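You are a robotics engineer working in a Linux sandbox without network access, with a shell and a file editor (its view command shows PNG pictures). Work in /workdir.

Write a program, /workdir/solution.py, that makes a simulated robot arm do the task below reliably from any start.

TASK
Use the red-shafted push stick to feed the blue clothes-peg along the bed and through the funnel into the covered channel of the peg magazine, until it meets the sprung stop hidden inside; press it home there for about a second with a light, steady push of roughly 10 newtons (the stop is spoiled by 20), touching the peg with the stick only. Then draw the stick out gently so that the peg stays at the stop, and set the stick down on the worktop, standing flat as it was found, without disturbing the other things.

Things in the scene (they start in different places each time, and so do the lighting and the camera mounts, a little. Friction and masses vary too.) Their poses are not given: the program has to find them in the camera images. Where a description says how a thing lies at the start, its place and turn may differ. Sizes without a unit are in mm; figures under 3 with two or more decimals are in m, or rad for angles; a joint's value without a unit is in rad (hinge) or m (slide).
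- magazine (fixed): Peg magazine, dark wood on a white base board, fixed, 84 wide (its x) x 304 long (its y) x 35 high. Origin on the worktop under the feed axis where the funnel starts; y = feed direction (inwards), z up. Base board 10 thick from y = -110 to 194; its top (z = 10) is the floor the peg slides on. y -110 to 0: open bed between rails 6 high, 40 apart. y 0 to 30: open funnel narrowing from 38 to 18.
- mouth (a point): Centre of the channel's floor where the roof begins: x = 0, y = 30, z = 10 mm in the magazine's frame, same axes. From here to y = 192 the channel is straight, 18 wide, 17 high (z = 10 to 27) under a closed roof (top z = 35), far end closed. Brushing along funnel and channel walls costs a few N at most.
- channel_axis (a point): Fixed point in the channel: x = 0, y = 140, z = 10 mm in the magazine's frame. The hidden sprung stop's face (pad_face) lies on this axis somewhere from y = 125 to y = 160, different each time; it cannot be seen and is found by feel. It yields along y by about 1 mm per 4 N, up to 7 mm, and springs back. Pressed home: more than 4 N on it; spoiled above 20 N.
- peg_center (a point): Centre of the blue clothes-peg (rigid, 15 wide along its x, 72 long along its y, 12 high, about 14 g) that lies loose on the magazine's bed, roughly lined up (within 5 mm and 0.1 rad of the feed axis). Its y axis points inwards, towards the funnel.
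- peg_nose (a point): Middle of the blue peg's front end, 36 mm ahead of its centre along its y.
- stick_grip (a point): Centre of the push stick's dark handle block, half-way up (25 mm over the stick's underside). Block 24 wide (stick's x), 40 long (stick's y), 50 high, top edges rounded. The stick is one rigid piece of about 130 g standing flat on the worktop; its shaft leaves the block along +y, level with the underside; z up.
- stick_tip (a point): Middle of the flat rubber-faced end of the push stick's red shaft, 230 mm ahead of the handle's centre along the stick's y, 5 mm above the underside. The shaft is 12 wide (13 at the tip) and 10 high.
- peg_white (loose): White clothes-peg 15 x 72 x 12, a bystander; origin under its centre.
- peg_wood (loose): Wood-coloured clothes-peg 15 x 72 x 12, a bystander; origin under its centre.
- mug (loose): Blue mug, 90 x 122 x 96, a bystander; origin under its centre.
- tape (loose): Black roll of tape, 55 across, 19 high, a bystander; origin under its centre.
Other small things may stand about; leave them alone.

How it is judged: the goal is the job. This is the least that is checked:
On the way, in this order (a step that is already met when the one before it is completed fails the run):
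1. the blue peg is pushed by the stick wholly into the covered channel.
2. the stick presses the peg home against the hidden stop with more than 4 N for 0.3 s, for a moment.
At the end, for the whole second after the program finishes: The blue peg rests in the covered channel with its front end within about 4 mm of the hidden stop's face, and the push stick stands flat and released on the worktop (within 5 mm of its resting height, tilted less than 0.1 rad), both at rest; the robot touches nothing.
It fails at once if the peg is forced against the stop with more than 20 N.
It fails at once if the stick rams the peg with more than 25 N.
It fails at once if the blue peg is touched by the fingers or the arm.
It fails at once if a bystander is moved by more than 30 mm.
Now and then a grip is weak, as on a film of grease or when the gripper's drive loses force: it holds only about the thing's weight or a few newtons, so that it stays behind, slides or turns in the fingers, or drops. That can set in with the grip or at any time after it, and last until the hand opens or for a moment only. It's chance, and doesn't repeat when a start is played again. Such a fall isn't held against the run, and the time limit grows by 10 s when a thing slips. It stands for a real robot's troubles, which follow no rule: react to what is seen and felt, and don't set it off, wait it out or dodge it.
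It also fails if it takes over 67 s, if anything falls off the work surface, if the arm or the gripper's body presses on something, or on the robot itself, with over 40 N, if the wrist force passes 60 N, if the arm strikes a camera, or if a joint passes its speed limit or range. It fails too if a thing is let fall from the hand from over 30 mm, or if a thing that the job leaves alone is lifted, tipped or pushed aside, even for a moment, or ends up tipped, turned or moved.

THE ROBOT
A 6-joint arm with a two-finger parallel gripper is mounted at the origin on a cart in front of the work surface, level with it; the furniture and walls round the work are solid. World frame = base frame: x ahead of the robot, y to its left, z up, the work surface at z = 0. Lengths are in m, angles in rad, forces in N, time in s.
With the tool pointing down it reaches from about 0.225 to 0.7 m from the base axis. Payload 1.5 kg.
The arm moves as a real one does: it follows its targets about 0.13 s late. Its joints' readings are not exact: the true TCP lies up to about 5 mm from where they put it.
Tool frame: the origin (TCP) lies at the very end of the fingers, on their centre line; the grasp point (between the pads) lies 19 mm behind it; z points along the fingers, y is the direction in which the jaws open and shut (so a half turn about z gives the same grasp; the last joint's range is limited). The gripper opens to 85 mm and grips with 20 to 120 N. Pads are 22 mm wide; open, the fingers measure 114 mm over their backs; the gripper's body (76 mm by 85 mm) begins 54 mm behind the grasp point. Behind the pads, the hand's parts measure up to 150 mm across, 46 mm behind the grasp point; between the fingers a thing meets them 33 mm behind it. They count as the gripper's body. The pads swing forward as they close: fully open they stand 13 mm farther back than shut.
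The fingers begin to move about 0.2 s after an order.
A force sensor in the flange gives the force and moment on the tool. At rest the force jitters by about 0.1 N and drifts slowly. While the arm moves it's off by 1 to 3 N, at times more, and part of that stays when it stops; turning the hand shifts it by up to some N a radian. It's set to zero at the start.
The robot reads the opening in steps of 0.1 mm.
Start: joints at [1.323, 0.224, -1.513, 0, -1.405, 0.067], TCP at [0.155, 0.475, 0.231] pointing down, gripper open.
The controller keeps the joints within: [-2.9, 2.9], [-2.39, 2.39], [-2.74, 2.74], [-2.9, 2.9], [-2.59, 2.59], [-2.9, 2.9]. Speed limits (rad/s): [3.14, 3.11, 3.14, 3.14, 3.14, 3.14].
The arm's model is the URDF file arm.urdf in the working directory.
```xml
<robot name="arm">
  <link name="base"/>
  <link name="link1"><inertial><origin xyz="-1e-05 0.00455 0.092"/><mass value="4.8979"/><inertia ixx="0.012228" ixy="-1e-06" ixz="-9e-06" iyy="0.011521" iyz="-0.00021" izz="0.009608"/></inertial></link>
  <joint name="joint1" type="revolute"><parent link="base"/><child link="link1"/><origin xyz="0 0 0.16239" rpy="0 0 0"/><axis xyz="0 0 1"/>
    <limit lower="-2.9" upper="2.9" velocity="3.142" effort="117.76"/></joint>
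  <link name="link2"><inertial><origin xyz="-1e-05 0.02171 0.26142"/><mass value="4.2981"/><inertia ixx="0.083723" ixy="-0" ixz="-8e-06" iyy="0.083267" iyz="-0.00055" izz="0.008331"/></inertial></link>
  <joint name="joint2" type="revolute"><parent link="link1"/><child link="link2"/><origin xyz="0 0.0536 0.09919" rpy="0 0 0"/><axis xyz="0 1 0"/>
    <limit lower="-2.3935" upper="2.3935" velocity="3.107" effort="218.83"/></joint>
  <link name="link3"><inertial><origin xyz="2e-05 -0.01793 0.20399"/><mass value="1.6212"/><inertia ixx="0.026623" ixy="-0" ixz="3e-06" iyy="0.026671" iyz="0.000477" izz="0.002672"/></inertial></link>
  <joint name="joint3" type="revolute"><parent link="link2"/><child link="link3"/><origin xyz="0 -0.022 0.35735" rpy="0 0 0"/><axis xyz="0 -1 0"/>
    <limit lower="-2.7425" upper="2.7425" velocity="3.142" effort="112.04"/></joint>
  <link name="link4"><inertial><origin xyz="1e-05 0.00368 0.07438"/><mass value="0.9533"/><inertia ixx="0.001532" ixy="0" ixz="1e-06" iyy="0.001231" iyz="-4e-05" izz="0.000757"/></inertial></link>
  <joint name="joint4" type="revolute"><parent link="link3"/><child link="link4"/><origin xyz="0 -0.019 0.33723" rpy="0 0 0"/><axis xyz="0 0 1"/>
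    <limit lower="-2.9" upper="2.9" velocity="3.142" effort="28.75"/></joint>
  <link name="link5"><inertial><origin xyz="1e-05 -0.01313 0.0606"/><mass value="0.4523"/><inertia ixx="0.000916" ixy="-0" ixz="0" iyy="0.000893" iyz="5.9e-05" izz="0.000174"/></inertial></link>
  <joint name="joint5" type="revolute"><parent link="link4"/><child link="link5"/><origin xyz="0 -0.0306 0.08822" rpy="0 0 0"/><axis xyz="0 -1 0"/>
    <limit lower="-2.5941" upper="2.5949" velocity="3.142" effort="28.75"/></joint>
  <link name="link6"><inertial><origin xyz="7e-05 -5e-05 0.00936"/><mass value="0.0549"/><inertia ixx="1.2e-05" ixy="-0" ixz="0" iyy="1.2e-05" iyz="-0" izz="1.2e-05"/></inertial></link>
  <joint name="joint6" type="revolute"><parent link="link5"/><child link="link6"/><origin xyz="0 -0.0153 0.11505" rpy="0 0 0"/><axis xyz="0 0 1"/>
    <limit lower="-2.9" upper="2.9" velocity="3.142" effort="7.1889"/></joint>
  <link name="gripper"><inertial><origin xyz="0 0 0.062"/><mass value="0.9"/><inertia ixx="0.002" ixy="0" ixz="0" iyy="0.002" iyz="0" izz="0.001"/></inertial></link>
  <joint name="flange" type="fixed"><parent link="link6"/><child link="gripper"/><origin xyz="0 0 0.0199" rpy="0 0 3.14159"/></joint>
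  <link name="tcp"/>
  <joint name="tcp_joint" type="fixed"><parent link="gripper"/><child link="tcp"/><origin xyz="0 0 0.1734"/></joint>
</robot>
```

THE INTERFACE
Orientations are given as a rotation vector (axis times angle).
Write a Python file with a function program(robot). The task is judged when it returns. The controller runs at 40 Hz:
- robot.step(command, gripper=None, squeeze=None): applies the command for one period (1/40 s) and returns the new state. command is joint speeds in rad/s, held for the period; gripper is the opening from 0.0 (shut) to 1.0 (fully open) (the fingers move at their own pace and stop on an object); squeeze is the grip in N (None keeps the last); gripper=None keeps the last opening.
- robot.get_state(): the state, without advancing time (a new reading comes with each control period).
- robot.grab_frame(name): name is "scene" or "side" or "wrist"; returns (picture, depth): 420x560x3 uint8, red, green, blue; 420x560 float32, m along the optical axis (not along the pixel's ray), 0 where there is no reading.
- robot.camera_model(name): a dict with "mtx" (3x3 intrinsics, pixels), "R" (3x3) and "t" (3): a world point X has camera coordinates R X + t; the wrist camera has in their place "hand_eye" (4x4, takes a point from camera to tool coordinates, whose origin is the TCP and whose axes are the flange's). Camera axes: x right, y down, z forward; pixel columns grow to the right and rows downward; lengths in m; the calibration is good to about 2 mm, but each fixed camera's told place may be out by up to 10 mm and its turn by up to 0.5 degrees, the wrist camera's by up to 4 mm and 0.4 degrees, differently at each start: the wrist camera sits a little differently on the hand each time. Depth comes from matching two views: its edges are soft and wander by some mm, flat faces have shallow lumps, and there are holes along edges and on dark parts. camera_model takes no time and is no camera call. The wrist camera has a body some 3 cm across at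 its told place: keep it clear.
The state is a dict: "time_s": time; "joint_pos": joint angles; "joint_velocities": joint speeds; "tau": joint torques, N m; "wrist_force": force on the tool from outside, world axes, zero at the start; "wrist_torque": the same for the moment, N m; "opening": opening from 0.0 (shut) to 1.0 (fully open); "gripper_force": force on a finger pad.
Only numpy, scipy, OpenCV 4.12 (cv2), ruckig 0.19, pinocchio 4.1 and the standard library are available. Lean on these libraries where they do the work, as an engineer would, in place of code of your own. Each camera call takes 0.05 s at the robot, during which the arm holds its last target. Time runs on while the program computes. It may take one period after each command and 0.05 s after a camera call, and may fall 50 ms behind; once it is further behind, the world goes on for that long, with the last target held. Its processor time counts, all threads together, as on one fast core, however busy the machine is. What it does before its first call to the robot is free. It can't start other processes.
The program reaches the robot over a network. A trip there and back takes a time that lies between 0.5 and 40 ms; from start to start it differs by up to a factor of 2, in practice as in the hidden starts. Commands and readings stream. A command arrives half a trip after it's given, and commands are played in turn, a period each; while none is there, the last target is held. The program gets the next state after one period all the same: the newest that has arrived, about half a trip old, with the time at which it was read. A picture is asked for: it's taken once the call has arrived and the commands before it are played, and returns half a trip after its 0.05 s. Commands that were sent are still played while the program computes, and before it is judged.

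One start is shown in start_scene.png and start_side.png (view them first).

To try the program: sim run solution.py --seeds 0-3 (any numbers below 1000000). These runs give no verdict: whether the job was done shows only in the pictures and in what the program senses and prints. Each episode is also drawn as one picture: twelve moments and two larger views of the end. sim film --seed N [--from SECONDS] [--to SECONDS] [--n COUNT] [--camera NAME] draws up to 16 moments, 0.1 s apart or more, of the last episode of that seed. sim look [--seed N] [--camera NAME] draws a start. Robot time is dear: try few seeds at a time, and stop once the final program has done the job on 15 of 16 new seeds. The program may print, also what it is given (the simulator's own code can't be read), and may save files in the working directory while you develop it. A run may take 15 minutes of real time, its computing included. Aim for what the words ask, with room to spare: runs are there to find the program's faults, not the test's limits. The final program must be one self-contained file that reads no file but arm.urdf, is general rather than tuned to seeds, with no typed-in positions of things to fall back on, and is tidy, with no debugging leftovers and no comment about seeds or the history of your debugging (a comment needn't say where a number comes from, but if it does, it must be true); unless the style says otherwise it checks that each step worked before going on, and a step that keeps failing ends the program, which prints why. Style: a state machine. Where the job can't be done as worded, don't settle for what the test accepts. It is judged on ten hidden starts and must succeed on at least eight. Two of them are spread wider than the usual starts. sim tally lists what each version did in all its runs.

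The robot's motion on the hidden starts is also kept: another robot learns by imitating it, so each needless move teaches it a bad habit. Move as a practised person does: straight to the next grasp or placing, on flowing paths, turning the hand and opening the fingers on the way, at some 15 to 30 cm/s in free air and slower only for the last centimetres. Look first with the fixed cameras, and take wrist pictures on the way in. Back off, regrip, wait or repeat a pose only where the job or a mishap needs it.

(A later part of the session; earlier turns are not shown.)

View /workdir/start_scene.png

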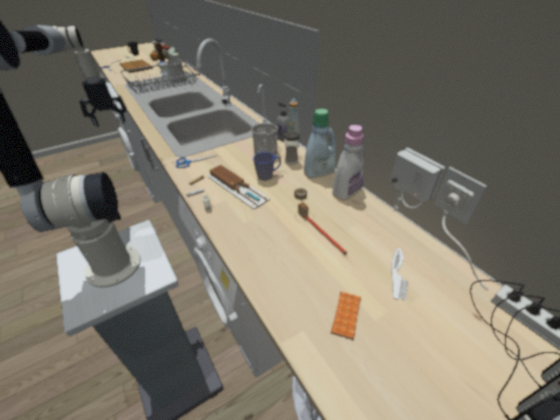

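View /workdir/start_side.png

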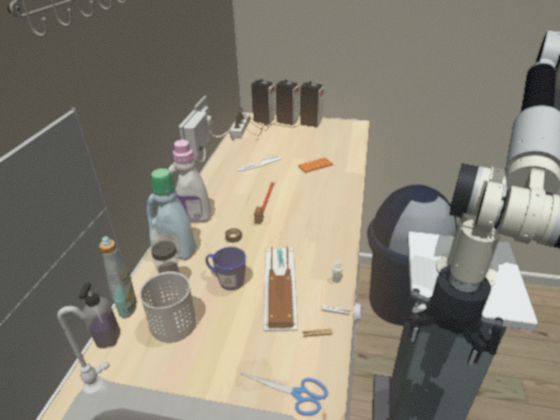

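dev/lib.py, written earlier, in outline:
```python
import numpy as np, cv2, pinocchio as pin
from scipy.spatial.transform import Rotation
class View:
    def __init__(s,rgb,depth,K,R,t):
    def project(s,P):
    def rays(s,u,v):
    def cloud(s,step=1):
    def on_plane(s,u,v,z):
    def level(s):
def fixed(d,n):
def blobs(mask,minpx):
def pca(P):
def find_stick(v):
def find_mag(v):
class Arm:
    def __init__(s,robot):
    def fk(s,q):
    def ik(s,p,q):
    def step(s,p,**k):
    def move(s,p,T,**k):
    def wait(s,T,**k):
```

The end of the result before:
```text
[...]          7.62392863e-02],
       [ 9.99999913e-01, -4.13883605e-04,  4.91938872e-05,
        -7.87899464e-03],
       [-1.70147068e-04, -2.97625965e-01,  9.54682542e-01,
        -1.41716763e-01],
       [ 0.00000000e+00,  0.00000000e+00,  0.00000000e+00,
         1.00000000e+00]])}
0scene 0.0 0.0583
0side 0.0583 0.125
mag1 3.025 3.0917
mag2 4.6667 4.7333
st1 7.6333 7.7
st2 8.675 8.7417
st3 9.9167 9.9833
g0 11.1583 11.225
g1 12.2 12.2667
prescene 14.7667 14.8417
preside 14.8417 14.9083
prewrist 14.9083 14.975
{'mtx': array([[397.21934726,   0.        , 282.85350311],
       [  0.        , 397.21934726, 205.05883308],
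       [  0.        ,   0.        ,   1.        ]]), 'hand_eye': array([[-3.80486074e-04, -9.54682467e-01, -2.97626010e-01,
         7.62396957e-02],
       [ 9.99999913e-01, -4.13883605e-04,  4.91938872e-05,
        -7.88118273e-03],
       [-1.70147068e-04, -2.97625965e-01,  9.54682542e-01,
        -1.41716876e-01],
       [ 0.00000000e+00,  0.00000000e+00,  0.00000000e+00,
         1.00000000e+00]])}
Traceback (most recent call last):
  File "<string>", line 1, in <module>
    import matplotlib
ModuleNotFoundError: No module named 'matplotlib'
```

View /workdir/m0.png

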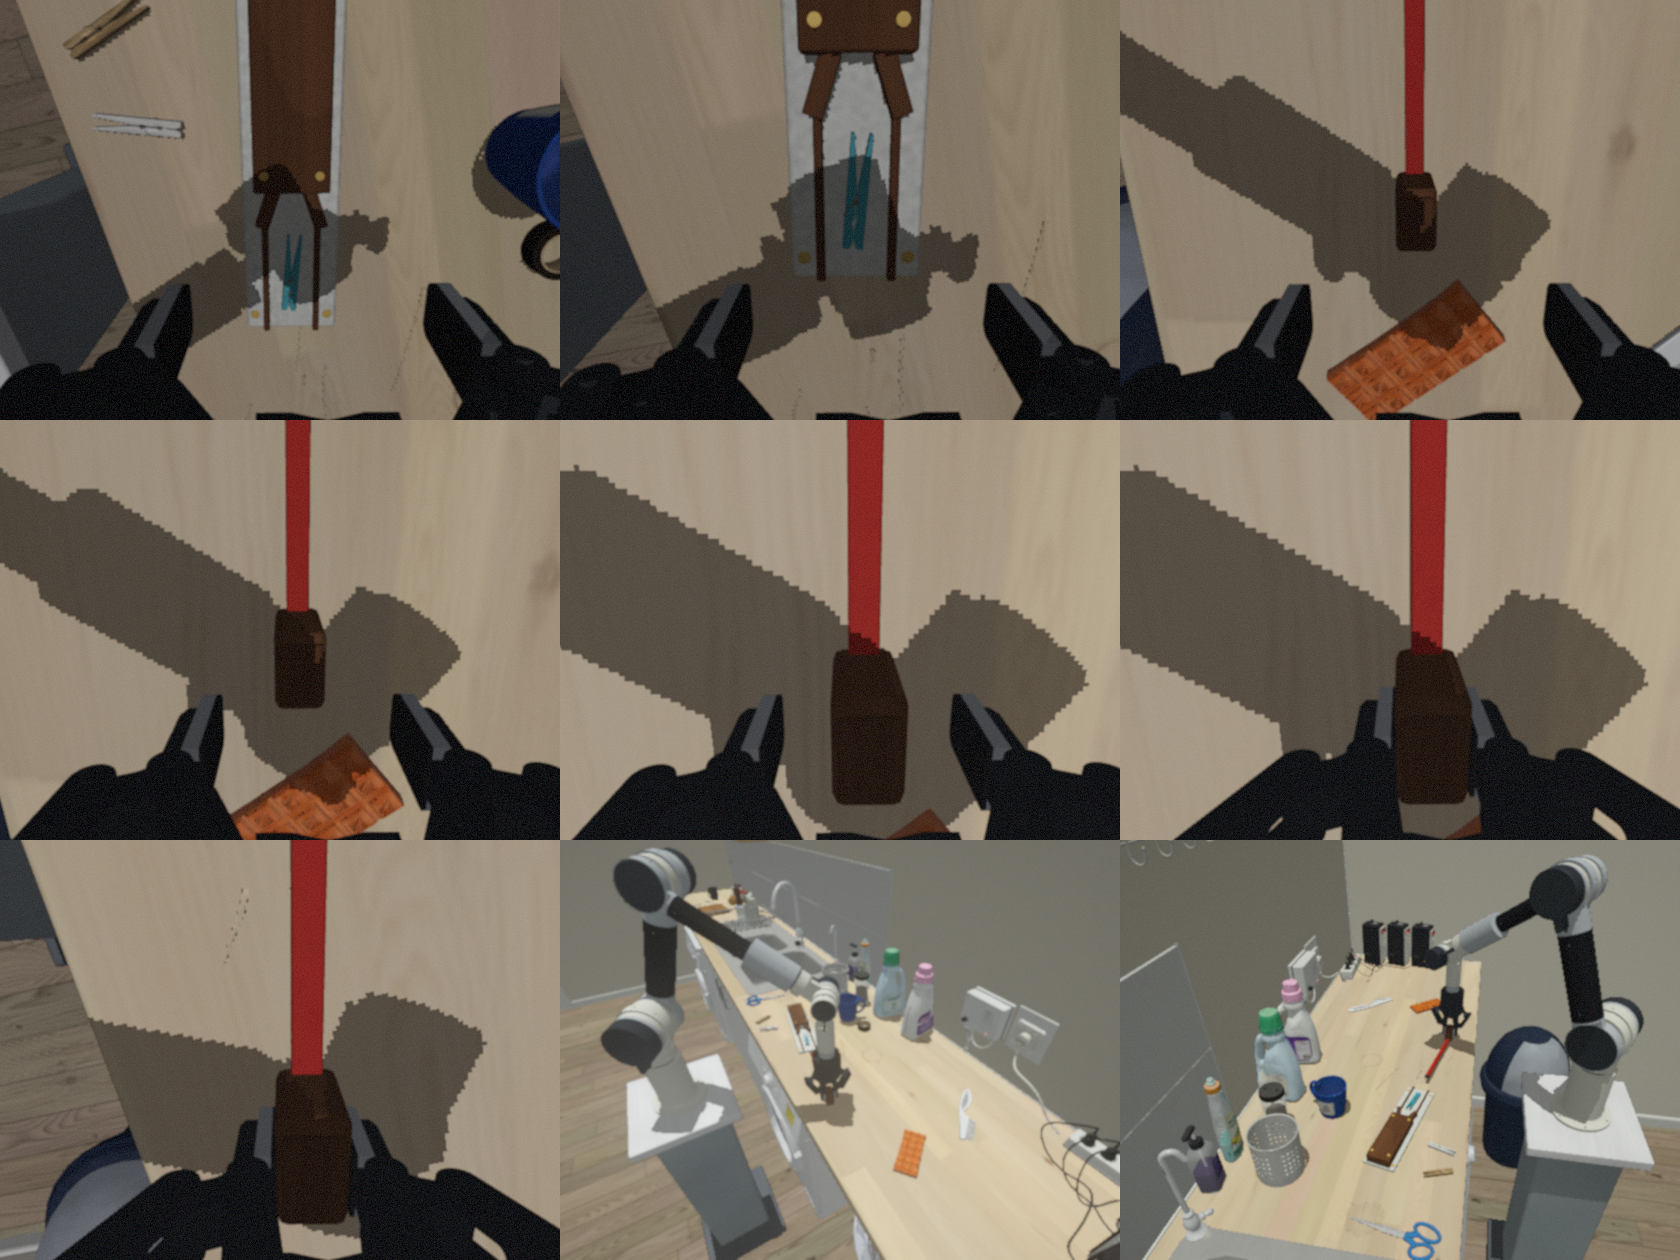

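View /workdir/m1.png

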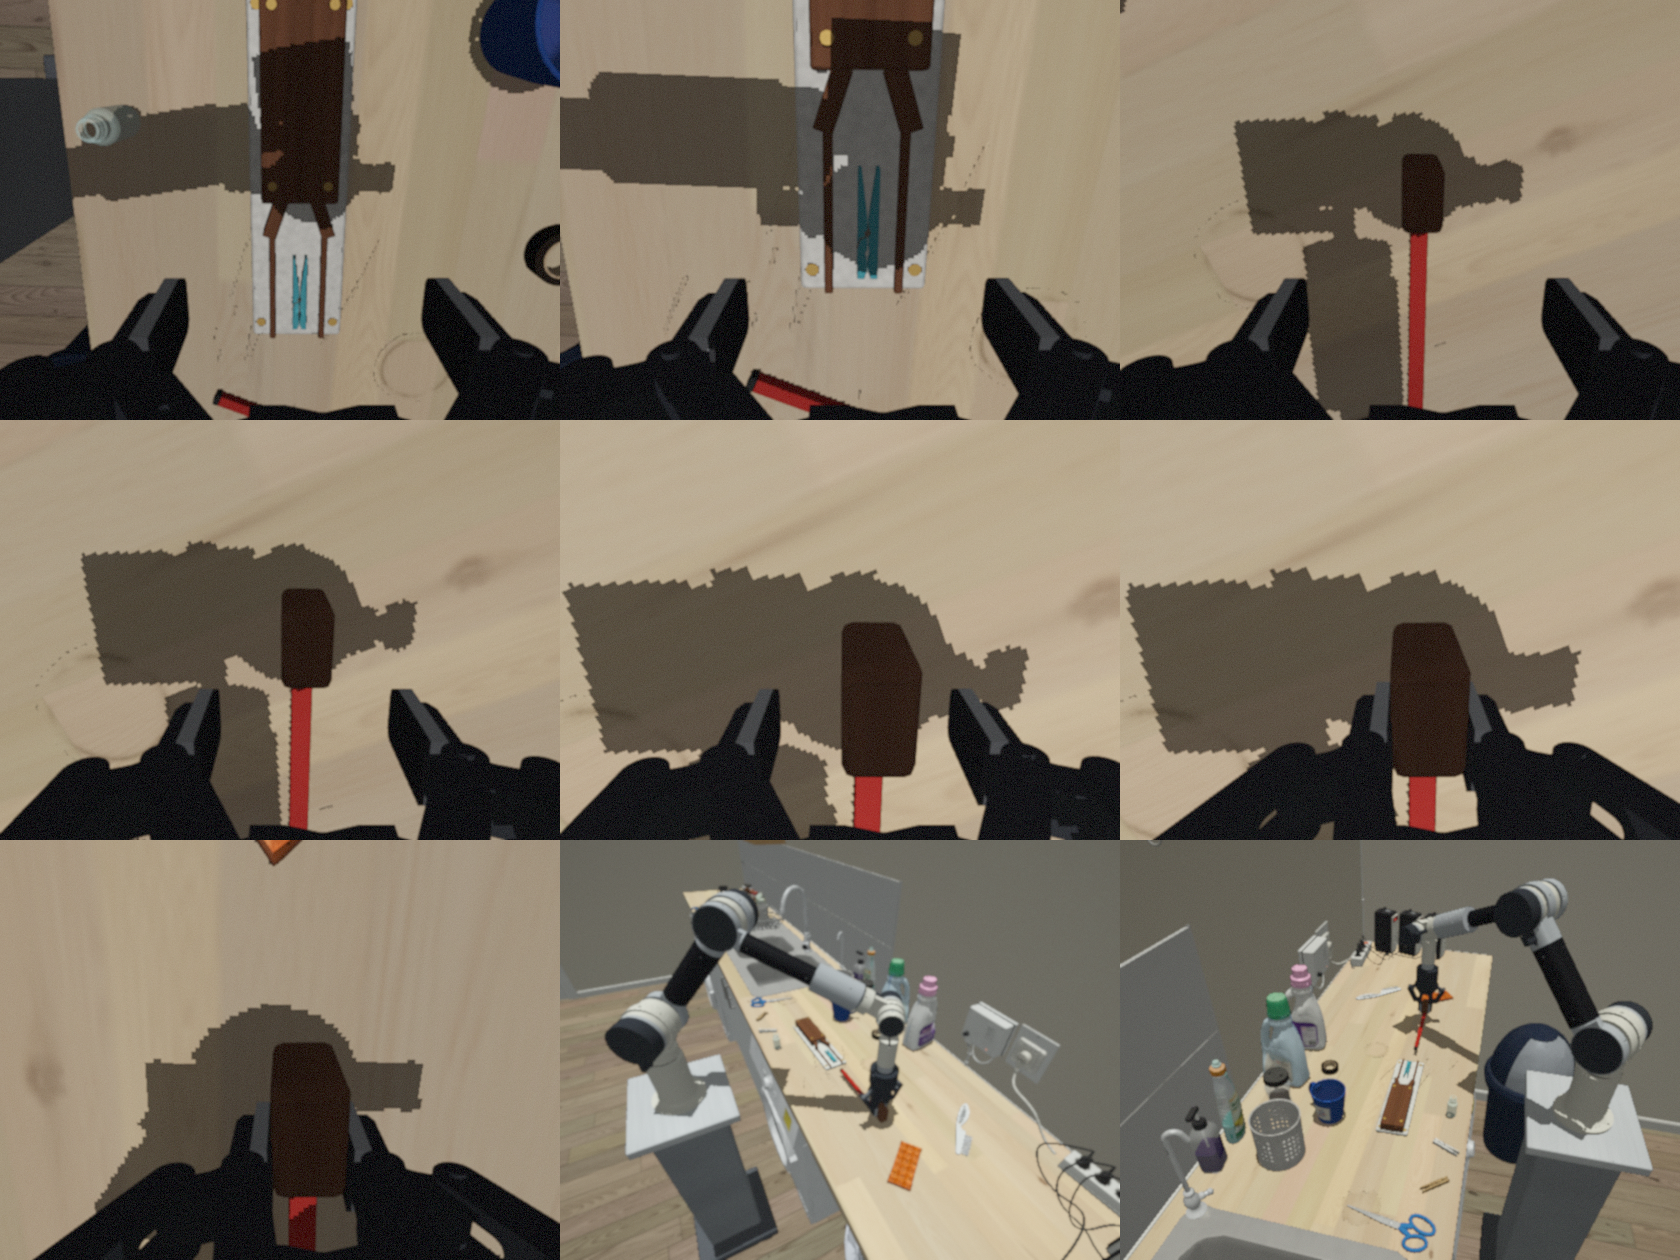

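```bash
cd /workdir; cat > dev/plot.py <<'E'
import numpy as np,cv2
COL=[(0,0,220),(0,150,0),(220,0,0),(0,150,200),(150,0,150),(90,90,90)]
def panel(t,Y,title,tags=None,W=1600,H=220):
    Y=np.array(Y,float).reshape(len(t),-1); im=np.full((H,W,3),255,'u1'); lo,hi=np.nanmin(Y),np.nanmax(Y)+1e-9
    X=lambda x:60+(x-t[0])/(t[-1]-t[0])*(W-70); Z=lambda y:H-15-(y-lo)/(hi-lo)*(H-30)
    st=10**np.floor(np.log10((hi-lo)/2)); st*= 2 if (hi-lo)/st>10 else 1
    for y in np.arange(np.ceil(lo/st)*st,hi,st):
        cv2.line(im,(60,int(Z(y))),(W,int(Z(y))),(220,220,220)); cv2.putText(im,f'{round(y,6):g}',(2,int(Z(y))+4),0,.4,(0,0,0))
    for x in range(int(t[0])+1,int(t[-1])+1):
        cv2.line(im,(int(X(x)),0),(int(X(x)),H),(230,230,230)); cv2.putText(im,str(x),(int(X(x)),H-2),0,.4,(0,0,0))
    if tags:
        for i in range(1,len(t)):
            if tags[i]!=tags[i-1]: cv2.line(im,(int(X(t[i])),0),(int(X(t[i])),H),(150,150,150)); cv2.putText(im,tags[i],(int(X(t[i])),25),0,.4,(0,0,0))
    for j in range(Y.shape[1]): cv2.polylines(im,[np.c_[X(t),Z(Y[:,j])].astype('i4')],False,COL[j],1,cv2.LINE_AA)
    cv2.putText(im,title,(70,12),0,.5,(0,0,0)); return im
E
python -c "
import sys; sys.path.insert(0,'dev')
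from plot import *
import pickle
for f in (0,1):
    log,p=pickle.load(open(f'data/ex1_{f}.pkl','rb'))
    g=lambda k:np.array([l[k] for l in log]); t=g('time_s'); tg=list(g('tag'))
    ims=[panel(t,g('wrist_force').clip(-4,4),'F',tg),panel(t,g('wrist_torque').clip(-.4,.4),'M',tg),panel(t,1e3*(g('T')[:,:3,3]-g('pose')[:,:3]).clip(-.003,.003),'err',tg),panel(t,np.c_[g('opening')*85,g('gripper_force')],'grip',tg)]
    cv2.imwrite(f'm{f}.png',np.vstack(ims))
    np.set_printoptions(precision=3,suppress=True,linewidth=200)
    d=[l for l in log if l['tag']=='down']
    for l in d[38::3]: print(l['time_s'],round(l['pose'][2]*1e3,2),(l['T'][2,3]*1e3).round(2),l['wrist_force'],l['wrist_torque'])
    print([(round(l['opening']*85,1),round(l['gripper_force'])) for l in log if l['tag']=='close'][::2])
"
```

View /workdir/m0.png

View /workdir/m1.png

```text
16.0083 17.25 18.75 [-1.215  0.652 -0.465] [-0.012  0.056  0.007]
16.0833 16.8 18.36 [-0.848  0.048 -0.86 ] [-0.026  0.05   0.004]
16.1583 16.35 17.81 [-1.141  0.62  -0.892] [-0.011  0.05   0.003]
16.2333 15.9 17.34 [-1.088  0.471 -0.871] [-0.007  0.046  0.026]
16.3083 15.45 16.94 [-1.246 -0.302 -0.465] [-0.034  0.043  0.011]
16.3833 15.0 16.3 [-1.704  0.074 -0.548] [-0.048  0.052 -0.016]
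16.4583 14.55 15.73 [-1.14  -0.018 -0.593] [-0.017  0.031  0.005]
16.5333 14.1 15.32 [-1.411  0.355 -0.479] [-0.028  0.042  0.012]
16.6083 13.65 14.92 [-0.838  0.444 -1.123] [-0.019  0.044 -0.004]
16.6833 13.2 14.49 [-1.57   0.599 -1.011] [-0.038  0.035  0.015]
16.7583 12.75 14.04 [-1.363  0.743 -0.806] [-0.018  0.051 -0.005]
16.8333 12.3 13.59 [-1.186  0.524 -1.001] [-0.024  0.047  0.01 ]
16.9083 11.85 13.15 [-0.684  0.107 -0.689] [-0.012  0.051  0.003]
16.9833 11.4 12.7 [-0.673  0.314 -0.336] [-0.042  0.04   0.011]
17.0583 10.95 12.25 [-0.95   0.274 -0.235] [-0.024  0.03  -0.006]
17.1333 10.5 12.09 [-2.481  1.443  9.309] [ 0.226  0.24  -0.004]
17.2083 10.5 12.09 [-2.196  1.505  8.94 ] [ 0.212  0.221 -0.005]
17.2833 10.5 12.09 [-3.735  2.634 10.694] [0.382 0.501 0.011]
17.3583 10.5 12.09 [-3.346  1.781  9.832] [0.31  0.37  0.028]
17.4333 10.5 12.09 [-3.059  1.857  9.713] [0.327 0.379 0.001]
17.5083 10.5 12.09 [-3.092  1.608  9.905] [0.307 0.364 0.036]
17.5833 10.5 12.08 [-3.303  1.994 10.048] [0.328 0.363 0.037]
[(63.8, 0), (63.8, 0), (63.8, 0), (63.8, 0), (63.2, 0), (56.7, 0), (49.5, 0), (42.0, 0), (34.4, 0), (26.9, 0), (23.0, 81), (23.0, 79), (23.0, 79), (23.0, 79), (23.0, 79), (23.0, 79), (23.0, 79), (23.0, 79), (23.0, 79), (23.0, 79), (23.0, 79), (23.0, 79), (23.0, 79), (23.0, 79)]
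15.95 17.25 18.77 [-2.037 -3.684 -1.059] [-0.076  0.027 -0.012]
16.025 16.8 18.42 [-2.602 -4.185 -1.592] [-0.088  0.02  -0.021]
16.1 16.35 17.98 [-2.092 -3.546 -1.878] [-0.073  0.021 -0.017]
16.175 15.9 17.53 [-1.963 -4.096 -1.622] [-0.088  0.038 -0.014]
16.25 15.45 17.12 [-2.308 -3.797 -1.03 ] [-0.094  0.025 -0.002]
16.325 15.0 16.67 [-2.632 -3.839 -1.162] [-0.059  0.007 -0.027]
16.4 14.55 15.96 [-3.013 -4.211 -1.301] [-0.084  0.032 -0.011]
16.475 14.1 15.41 [-2.57  -3.73  -0.965] [-0.071  0.014 -0.   ]
16.55 13.65 15.01 [-2.362 -3.858 -1.439] [-0.068  0.035 -0.008]
16.625 13.2 14.6 [-2.568 -3.782 -1.263] [-0.062  0.028 -0.007]
16.7 12.75 14.17 [-2.616 -3.919 -0.971] [-0.08   0.022 -0.023]
16.775 12.3 13.72 [-2.38  -3.915 -1.739] [-0.079  0.028 -0.017]
16.85 11.85 13.27 [-2.513 -3.821 -1.656] [-0.065  0.015 -0.014]
16.925 11.4 12.88 [-2.729 -3.396 -0.602] [ 0.05   0.042 -0.012]
17.0 10.95 12.72 [-3.43  -2.879  4.913] [0.249 0.148 0.026]
17.075 10.5 12.72 [-3.559 -3.039  4.867] [0.271 0.179 0.002]
17.15 10.05 12.69 [-4.625 -1.564 12.548] [0.589 0.393 0.011]
17.225 10.05 12.69 [-4.979 -1.125 13.515] [0.611 0.404 0.012]
17.3 10.05 12.68 [-4.861 -1.177 13.697] [0.609 0.438 0.018]
17.375 10.05 12.68 [-4.598 -1.205 13.447] [0.598 0.42  0.009]
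17.45 10.05 12.69 [-4.744 -1.22  13.378] [0.606 0.418 0.011]
17.525 10.05 12.69 [-4.639 -1.098 13.034] [0.607 0.419 0.016]
17.6 10.05 12.68 [-4.655 -1.024 13.549] [0.602 0.431 0.015]
[(63.8, 0), (63.8, 0), (63.8, 0), (63.8, 0), (63.2, 0), (56.7, 0), (49.5, 0), (42.0, 0), (34.4, 0), (26.9, 0), (23.0, 81), (23.0, 79), (23.0, 79), (23.0, 79), (23.0, 79), (23.0, 79), (23.0, 79), (23.0, 79), (23.0, 79), (23.0, 79), (23.0, 79), (23.0, 79), (23.0, 79), (23.0, 79)]
```

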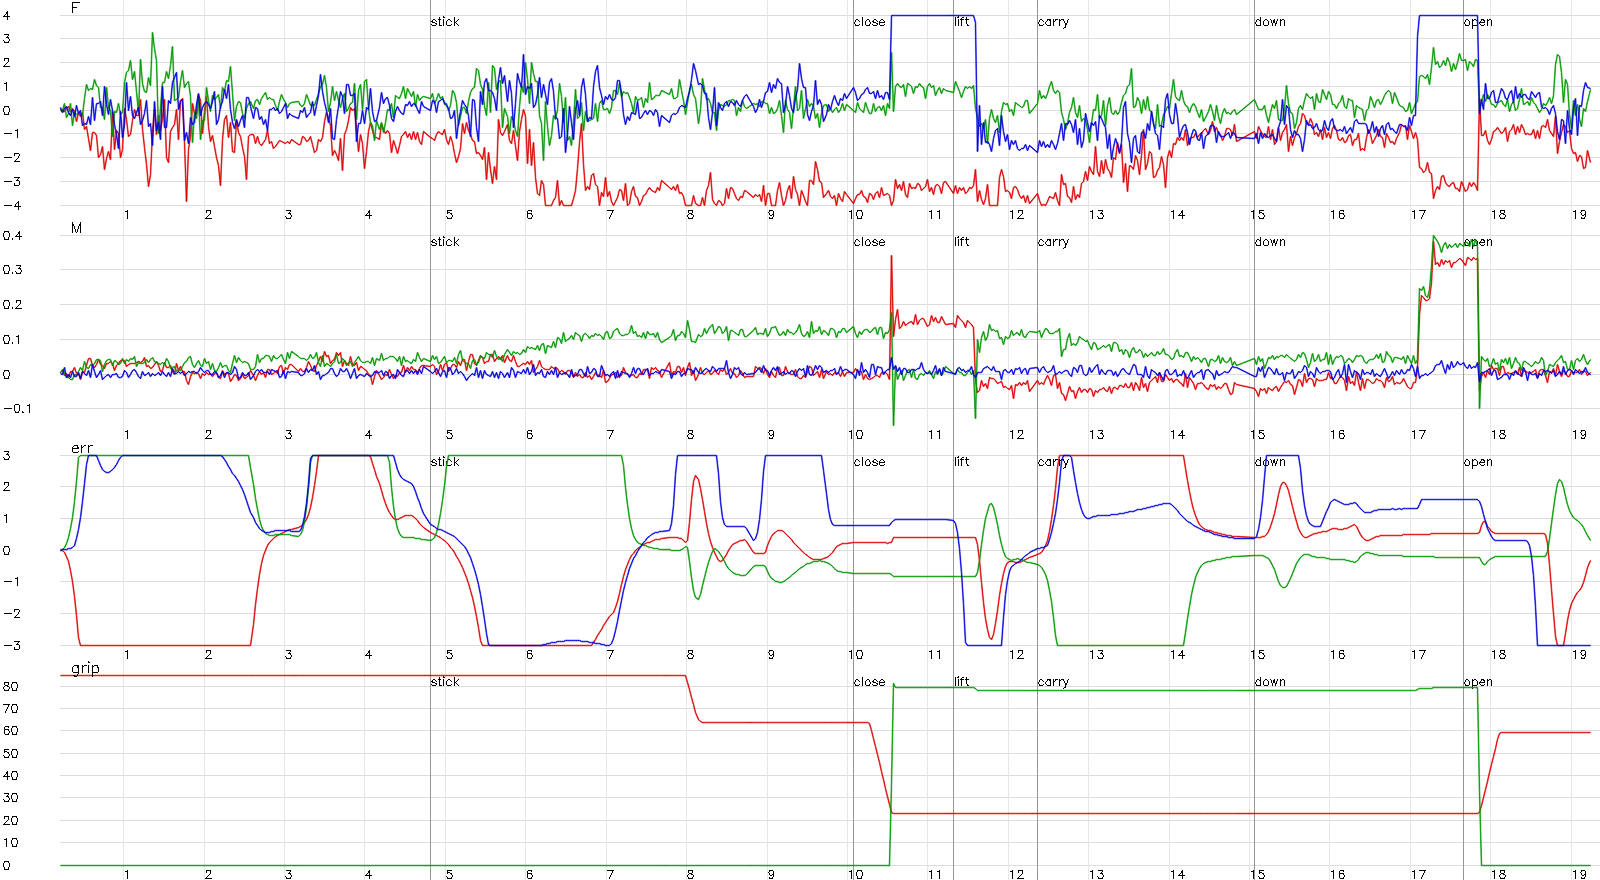

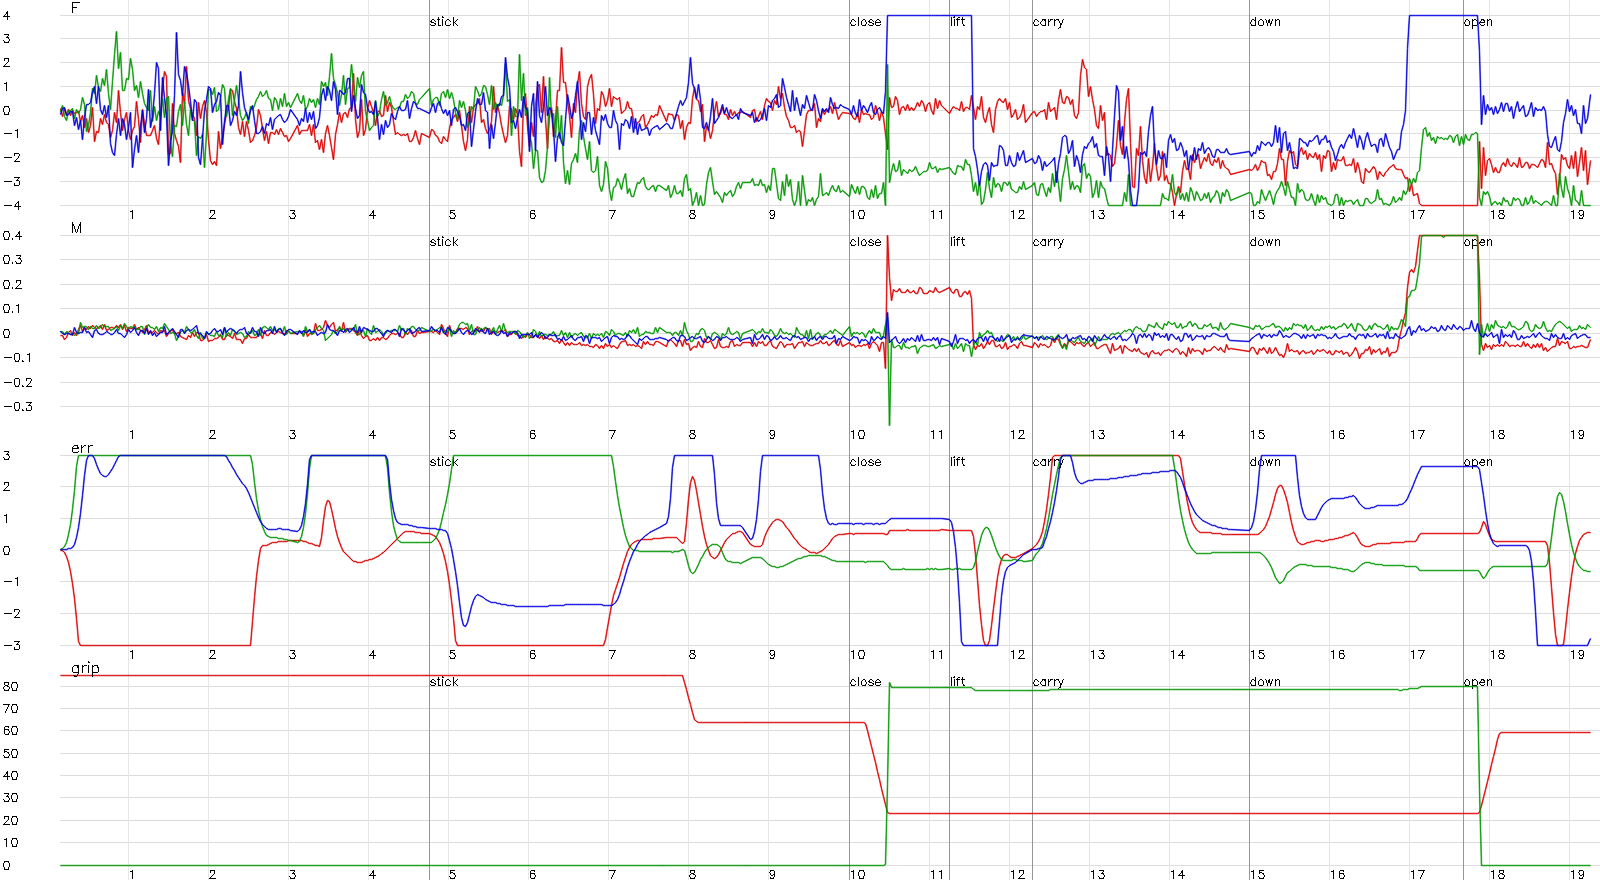

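```bash
cd /workdir; cat > dev/t2.py <<'E'
import sys; sys.path.insert(0,'dev')
from lib import *
import pickle
np.set_printoptions(precision=4,suppress=True,legacy='1.25',linewidth=200)
def wv(p):
    T=p['T']@p['cam']['hand_eye']; R=T[:3,:3].T
    return View(*p['frame'],p['cam']['mtx'],R,-R@T[:3,3])
def rect(v,img,o,th,xs,ys,z):
    X,Y=np.meshgrid(xs,ys); u=np.array([np.cos(th),np.sin(th)]); r=np.array([u[1],-u[0]])
    P=np.dstack([o[0]+X*r[0]+Y*u[0],o[1]+X*r[1]+Y*u[1],X*0+z]); uv=v.project(P).astype('f4')
    return cv2.remap(img,uv[...,0],uv[...,1],cv2.INTER_LINEAR)
rows=[];dd=[]
for f in (0,1):
    log,p=pickle.load(open(f'data/ex1_{f}.pkl','rb'))
    for k in ('mag1','mag2','st1','st2','st3','g0','g1','prewrist'):
        v=wv(p[k]); P=v.cloud(2)[v.depth[::2,::2]>0]; P=P[abs(P[:,2])<0.008]; c=p[k]['T'][:3,3]
        A=np.c_[P[:,:2]-c[:2],np.ones(len(P))]; w=np.array([0,0,np.median(P[:,2])])
        for tol in (0.005,0.002,0.002):
            m=abs(A@w-P[:,2])<tol; w=np.linalg.lstsq(A[m],P[m,2],rcond=None)[0]
        R=p[k]['T'][:2,:2]
        print(f,k,'slope tool',R.T@w[:2],'z',w[2].round(5),'rms',(A[m]@w-P[m,2]).std().round(5),m.sum())
        if k in('st2','g0','prewrist'):
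            z=v.cloud()[...,2]; h=cv2.applyColorMap(np.clip((z+0.01)/0.09*255,0,255).astype('u1'),cv2.COLORMAP_JET); h[v.depth==0]=0; dd.append(h)
    v=fixed({'s':(p['preside']['frame'],p['preside']['cam'])},'s'); m=find_mag(v)[0]; print(m)
    xs=np.arange(-.06,.06,.0005); ys=np.arange(.21,-.4,-.0005)
    im=rect(v,v.rgb,m[0],m[1],xs,ys,0.015); F=im.astype('f4'); r,g,b=F[...,0],F[...,1],F[...,2]
    G=lambda a:np.dstack([np.clip(a,0,255).astype('u1')]*3)
    rows+= [im[...,::-1],G((r-b)*3+60),G((r-2*g+b)*2+100)]
    w=wv(p['mag1']); rows.append(rect(w,w.rgb,m[0],m[1],xs,ys,0.016)[...,::-1])
cv2.imwrite('m0.png',np.hstack(rows)); cv2.imwrite('m1.png',np.vstack([np.hstack(dd[:3]),np.hstack(dd[3:])]))
E
python dev/t2.py
```

View /workdir/m0.png

View /workdir/m1.png

```text
0 mag1 slope tool [ 0.0034 -0.0018] z 0.00277 rms 0.00072 32408
0 mag2 slope tool [ 0.0024 -0.0013] z 0.0024 rms 0.00066 37201
0 st1 slope tool [-0.0027 -0.0002] z 0.00352 rms 0.00067 45010
0 st2 slope tool [-0.0025 -0.0006] z 0.00332 rms 0.00065 44984
0 st3 slope tool [-0.0027 -0.0002] z 0.00357 rms 0.00062 45014
0 g0 slope tool [-0.0028 -0.0002] z 0.00357 rms 0.00062 44795
0 g1 slope tool [-0.0027 -0.0002] z 0.00362 rms 0.00063 44245
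0 prewrist slope tool [-0.0013  0.0001] z 0.00271 rms 0.00064 35250
(array([0.4726, 0.11  ]), 1.3659074615749922, 0.16792028025680017, 0.06091926255784167, -0.16942435559171545, array([0.0677, 0.0152]))
1 mag1 slope tool [0.001  0.0022] z 0.00378 rms 0.00072 32865
1 mag2 slope tool [-0.0003  0.0026] z 0.00368 rms 0.00066 39466
1 st1 slope tool [ 0.0039 -0.0051] z 0.00469 rms 0.00067 48708
1 st2 slope tool [ 0.003  -0.0052] z 0.0044 rms 0.00066 46844
1 st3 slope tool [ 0.0031 -0.0053] z 0.00457 rms 0.00063 45696
1 g0 slope tool [ 0.0026 -0.0055] z 0.0046 rms 0.00063 45430
1 g1 slope tool [ 0.003  -0.0054] z 0.00468 rms 0.00064 45385
1 prewrist slope tool [ 0.0006 -0.0084] z 0.00424 rms 0.00063 45212
(array([0.497 , 0.0299]), 1.5916955759781422, 0.16943239912727068, 0.060087550378182565, -0.18561249779227101, array([0.061 , 0.0131]))
```

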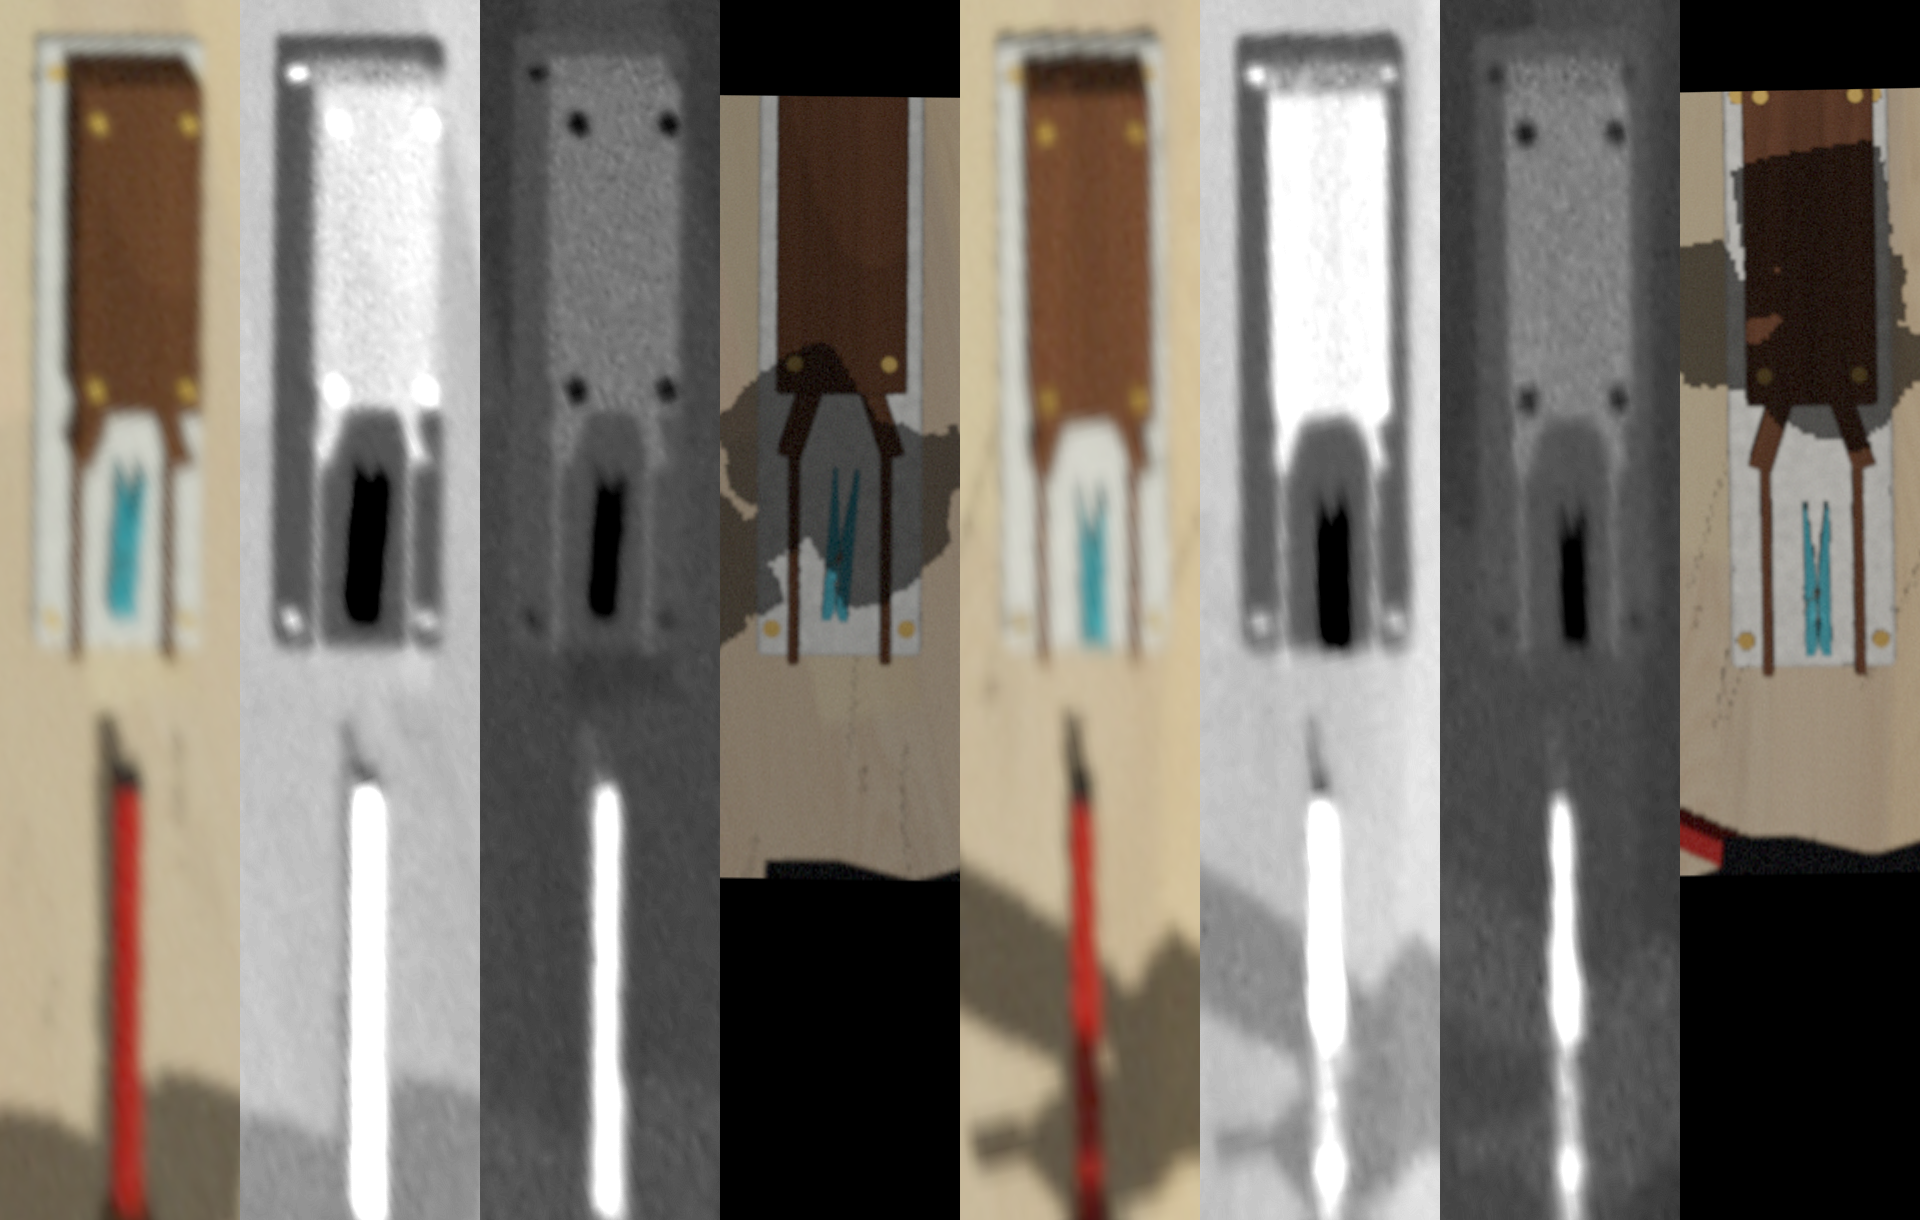

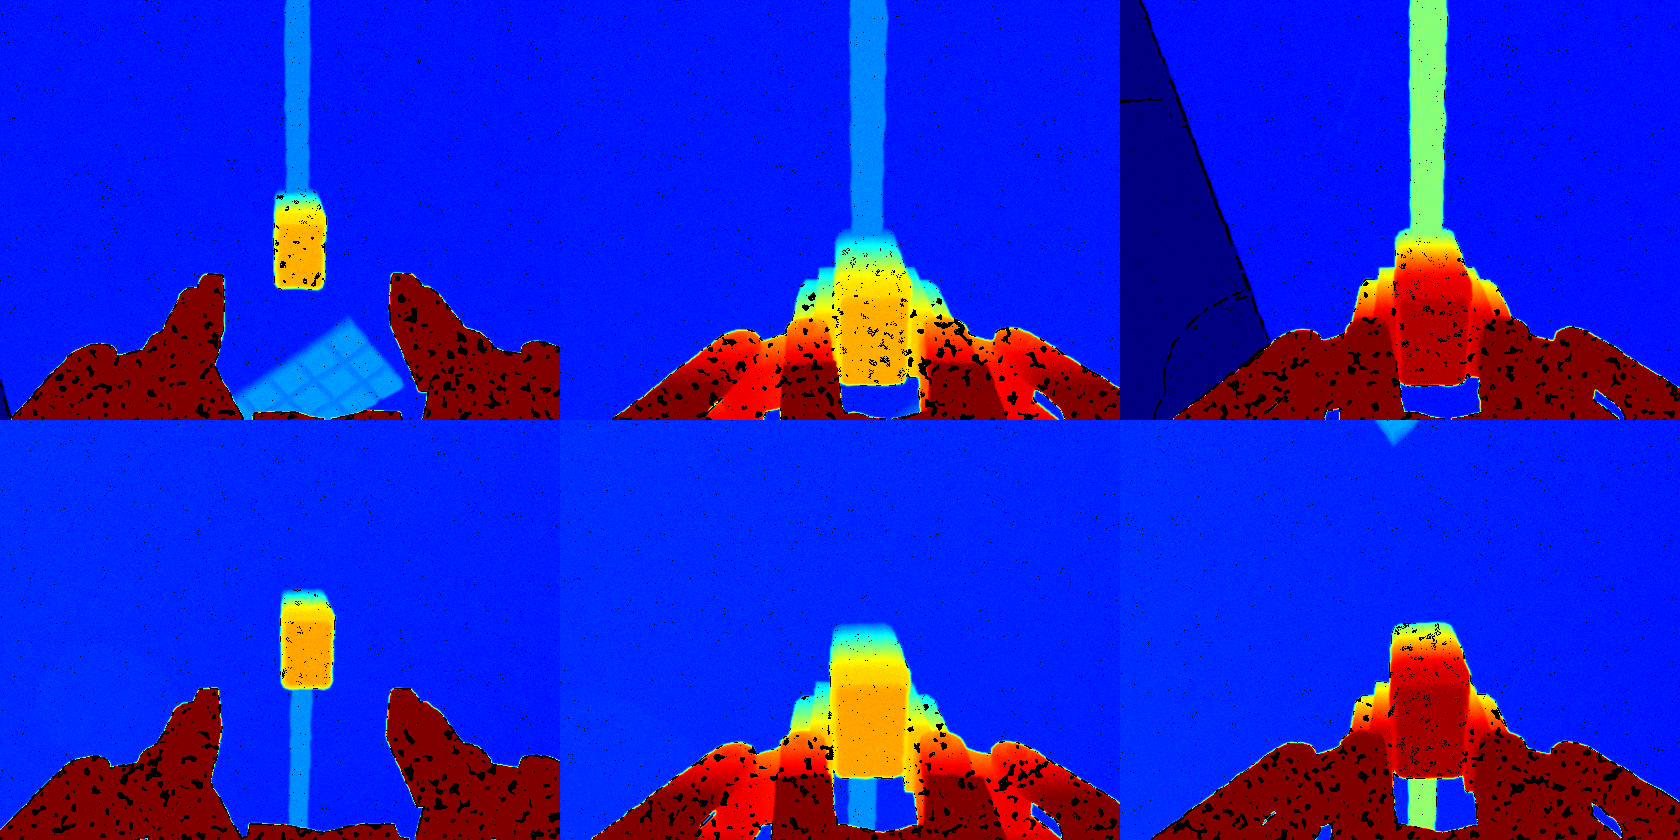

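```bash
cd /workdir; cat > dev/t3.py <<'E'
import sys; sys.path.insert(0,'dev')
from lib import *
import pickle
np.set_printoptions(precision=1,suppress=True,legacy='1.25',linewidth=200)
exec(open('dev/t2.py').read().split('rows=[]')[0].split("linewidth=200)")[1])
def W(o,th,x,y): return np.array([o[0]+x*np.sin(th)+y*np.cos(th),o[1]-x*np.cos(th)+y*np.sin(th)])
def screws(v,o,th,pts,z=0.035,rad=0.008):
    F=v.rgb.astype('f4'); out=[]
    roof=rect(v,F,o,th,np.linspace(-.015,.015,10),np.linspace(.06,.16,20),z).reshape(-1,3).mean(0)
    ch=F[...,1]-F[...,0]*roof[1]/roof[0]
    g=np.arange(-rad,rad+1e-6,0.0005)
    for x,y in pts:
        for it in range(4):
            a=rect(v,ch,o,th,x+g,y+g,z); a=a*(np.hypot(*np.meshgrid(g,g))<rad); a=np.clip(a-0.4*a.max(),0,None)
            x+=a.sum(0)@g/a.sum(); y+=a.sum(1)@g/a.sum()
        out.append((x,y))
    return np.array(out)
for f in (0,1):
    log,p=pickle.load(open(f'data/ex1_{f}.pkl','rb'))
    for k in('mag1','mag2'):
        v=wv(p[k]); v.level(); s=fixed({'s':(p['preside']['frame'],p['preside']['cam'])},'s'); o,th=find_mag(s)[0][:2]
        xs=np.arange(-.06,.06,.00025); ys=np.arange(.21,-.13,-.00025)
        ims=[rect(v,v.rgb,o,th,xs,ys,z)[...,::-1].copy() for z in(0.035,0.01)]
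        for im in ims:
            for y in np.arange(-120,210,10): cv2.line(im,(0,(210-y)*4),(30,(210-y)*4),(255,255,0)); cv2.putText(im,str(y),(32,(210-y)*4+4),0,.4,(255,255,0))
        cv2.imwrite(f'r{f}{k}.png',cv2.convertScaleAbs(np.hstack(ims),alpha=1.4))
cv2.imwrite('m0.png',np.hstack([cv2.imread(f'r{k}.png') for k in('0mag2','1mag1')]))
E
python dev/t3.py
```

View /workdir/m0.png

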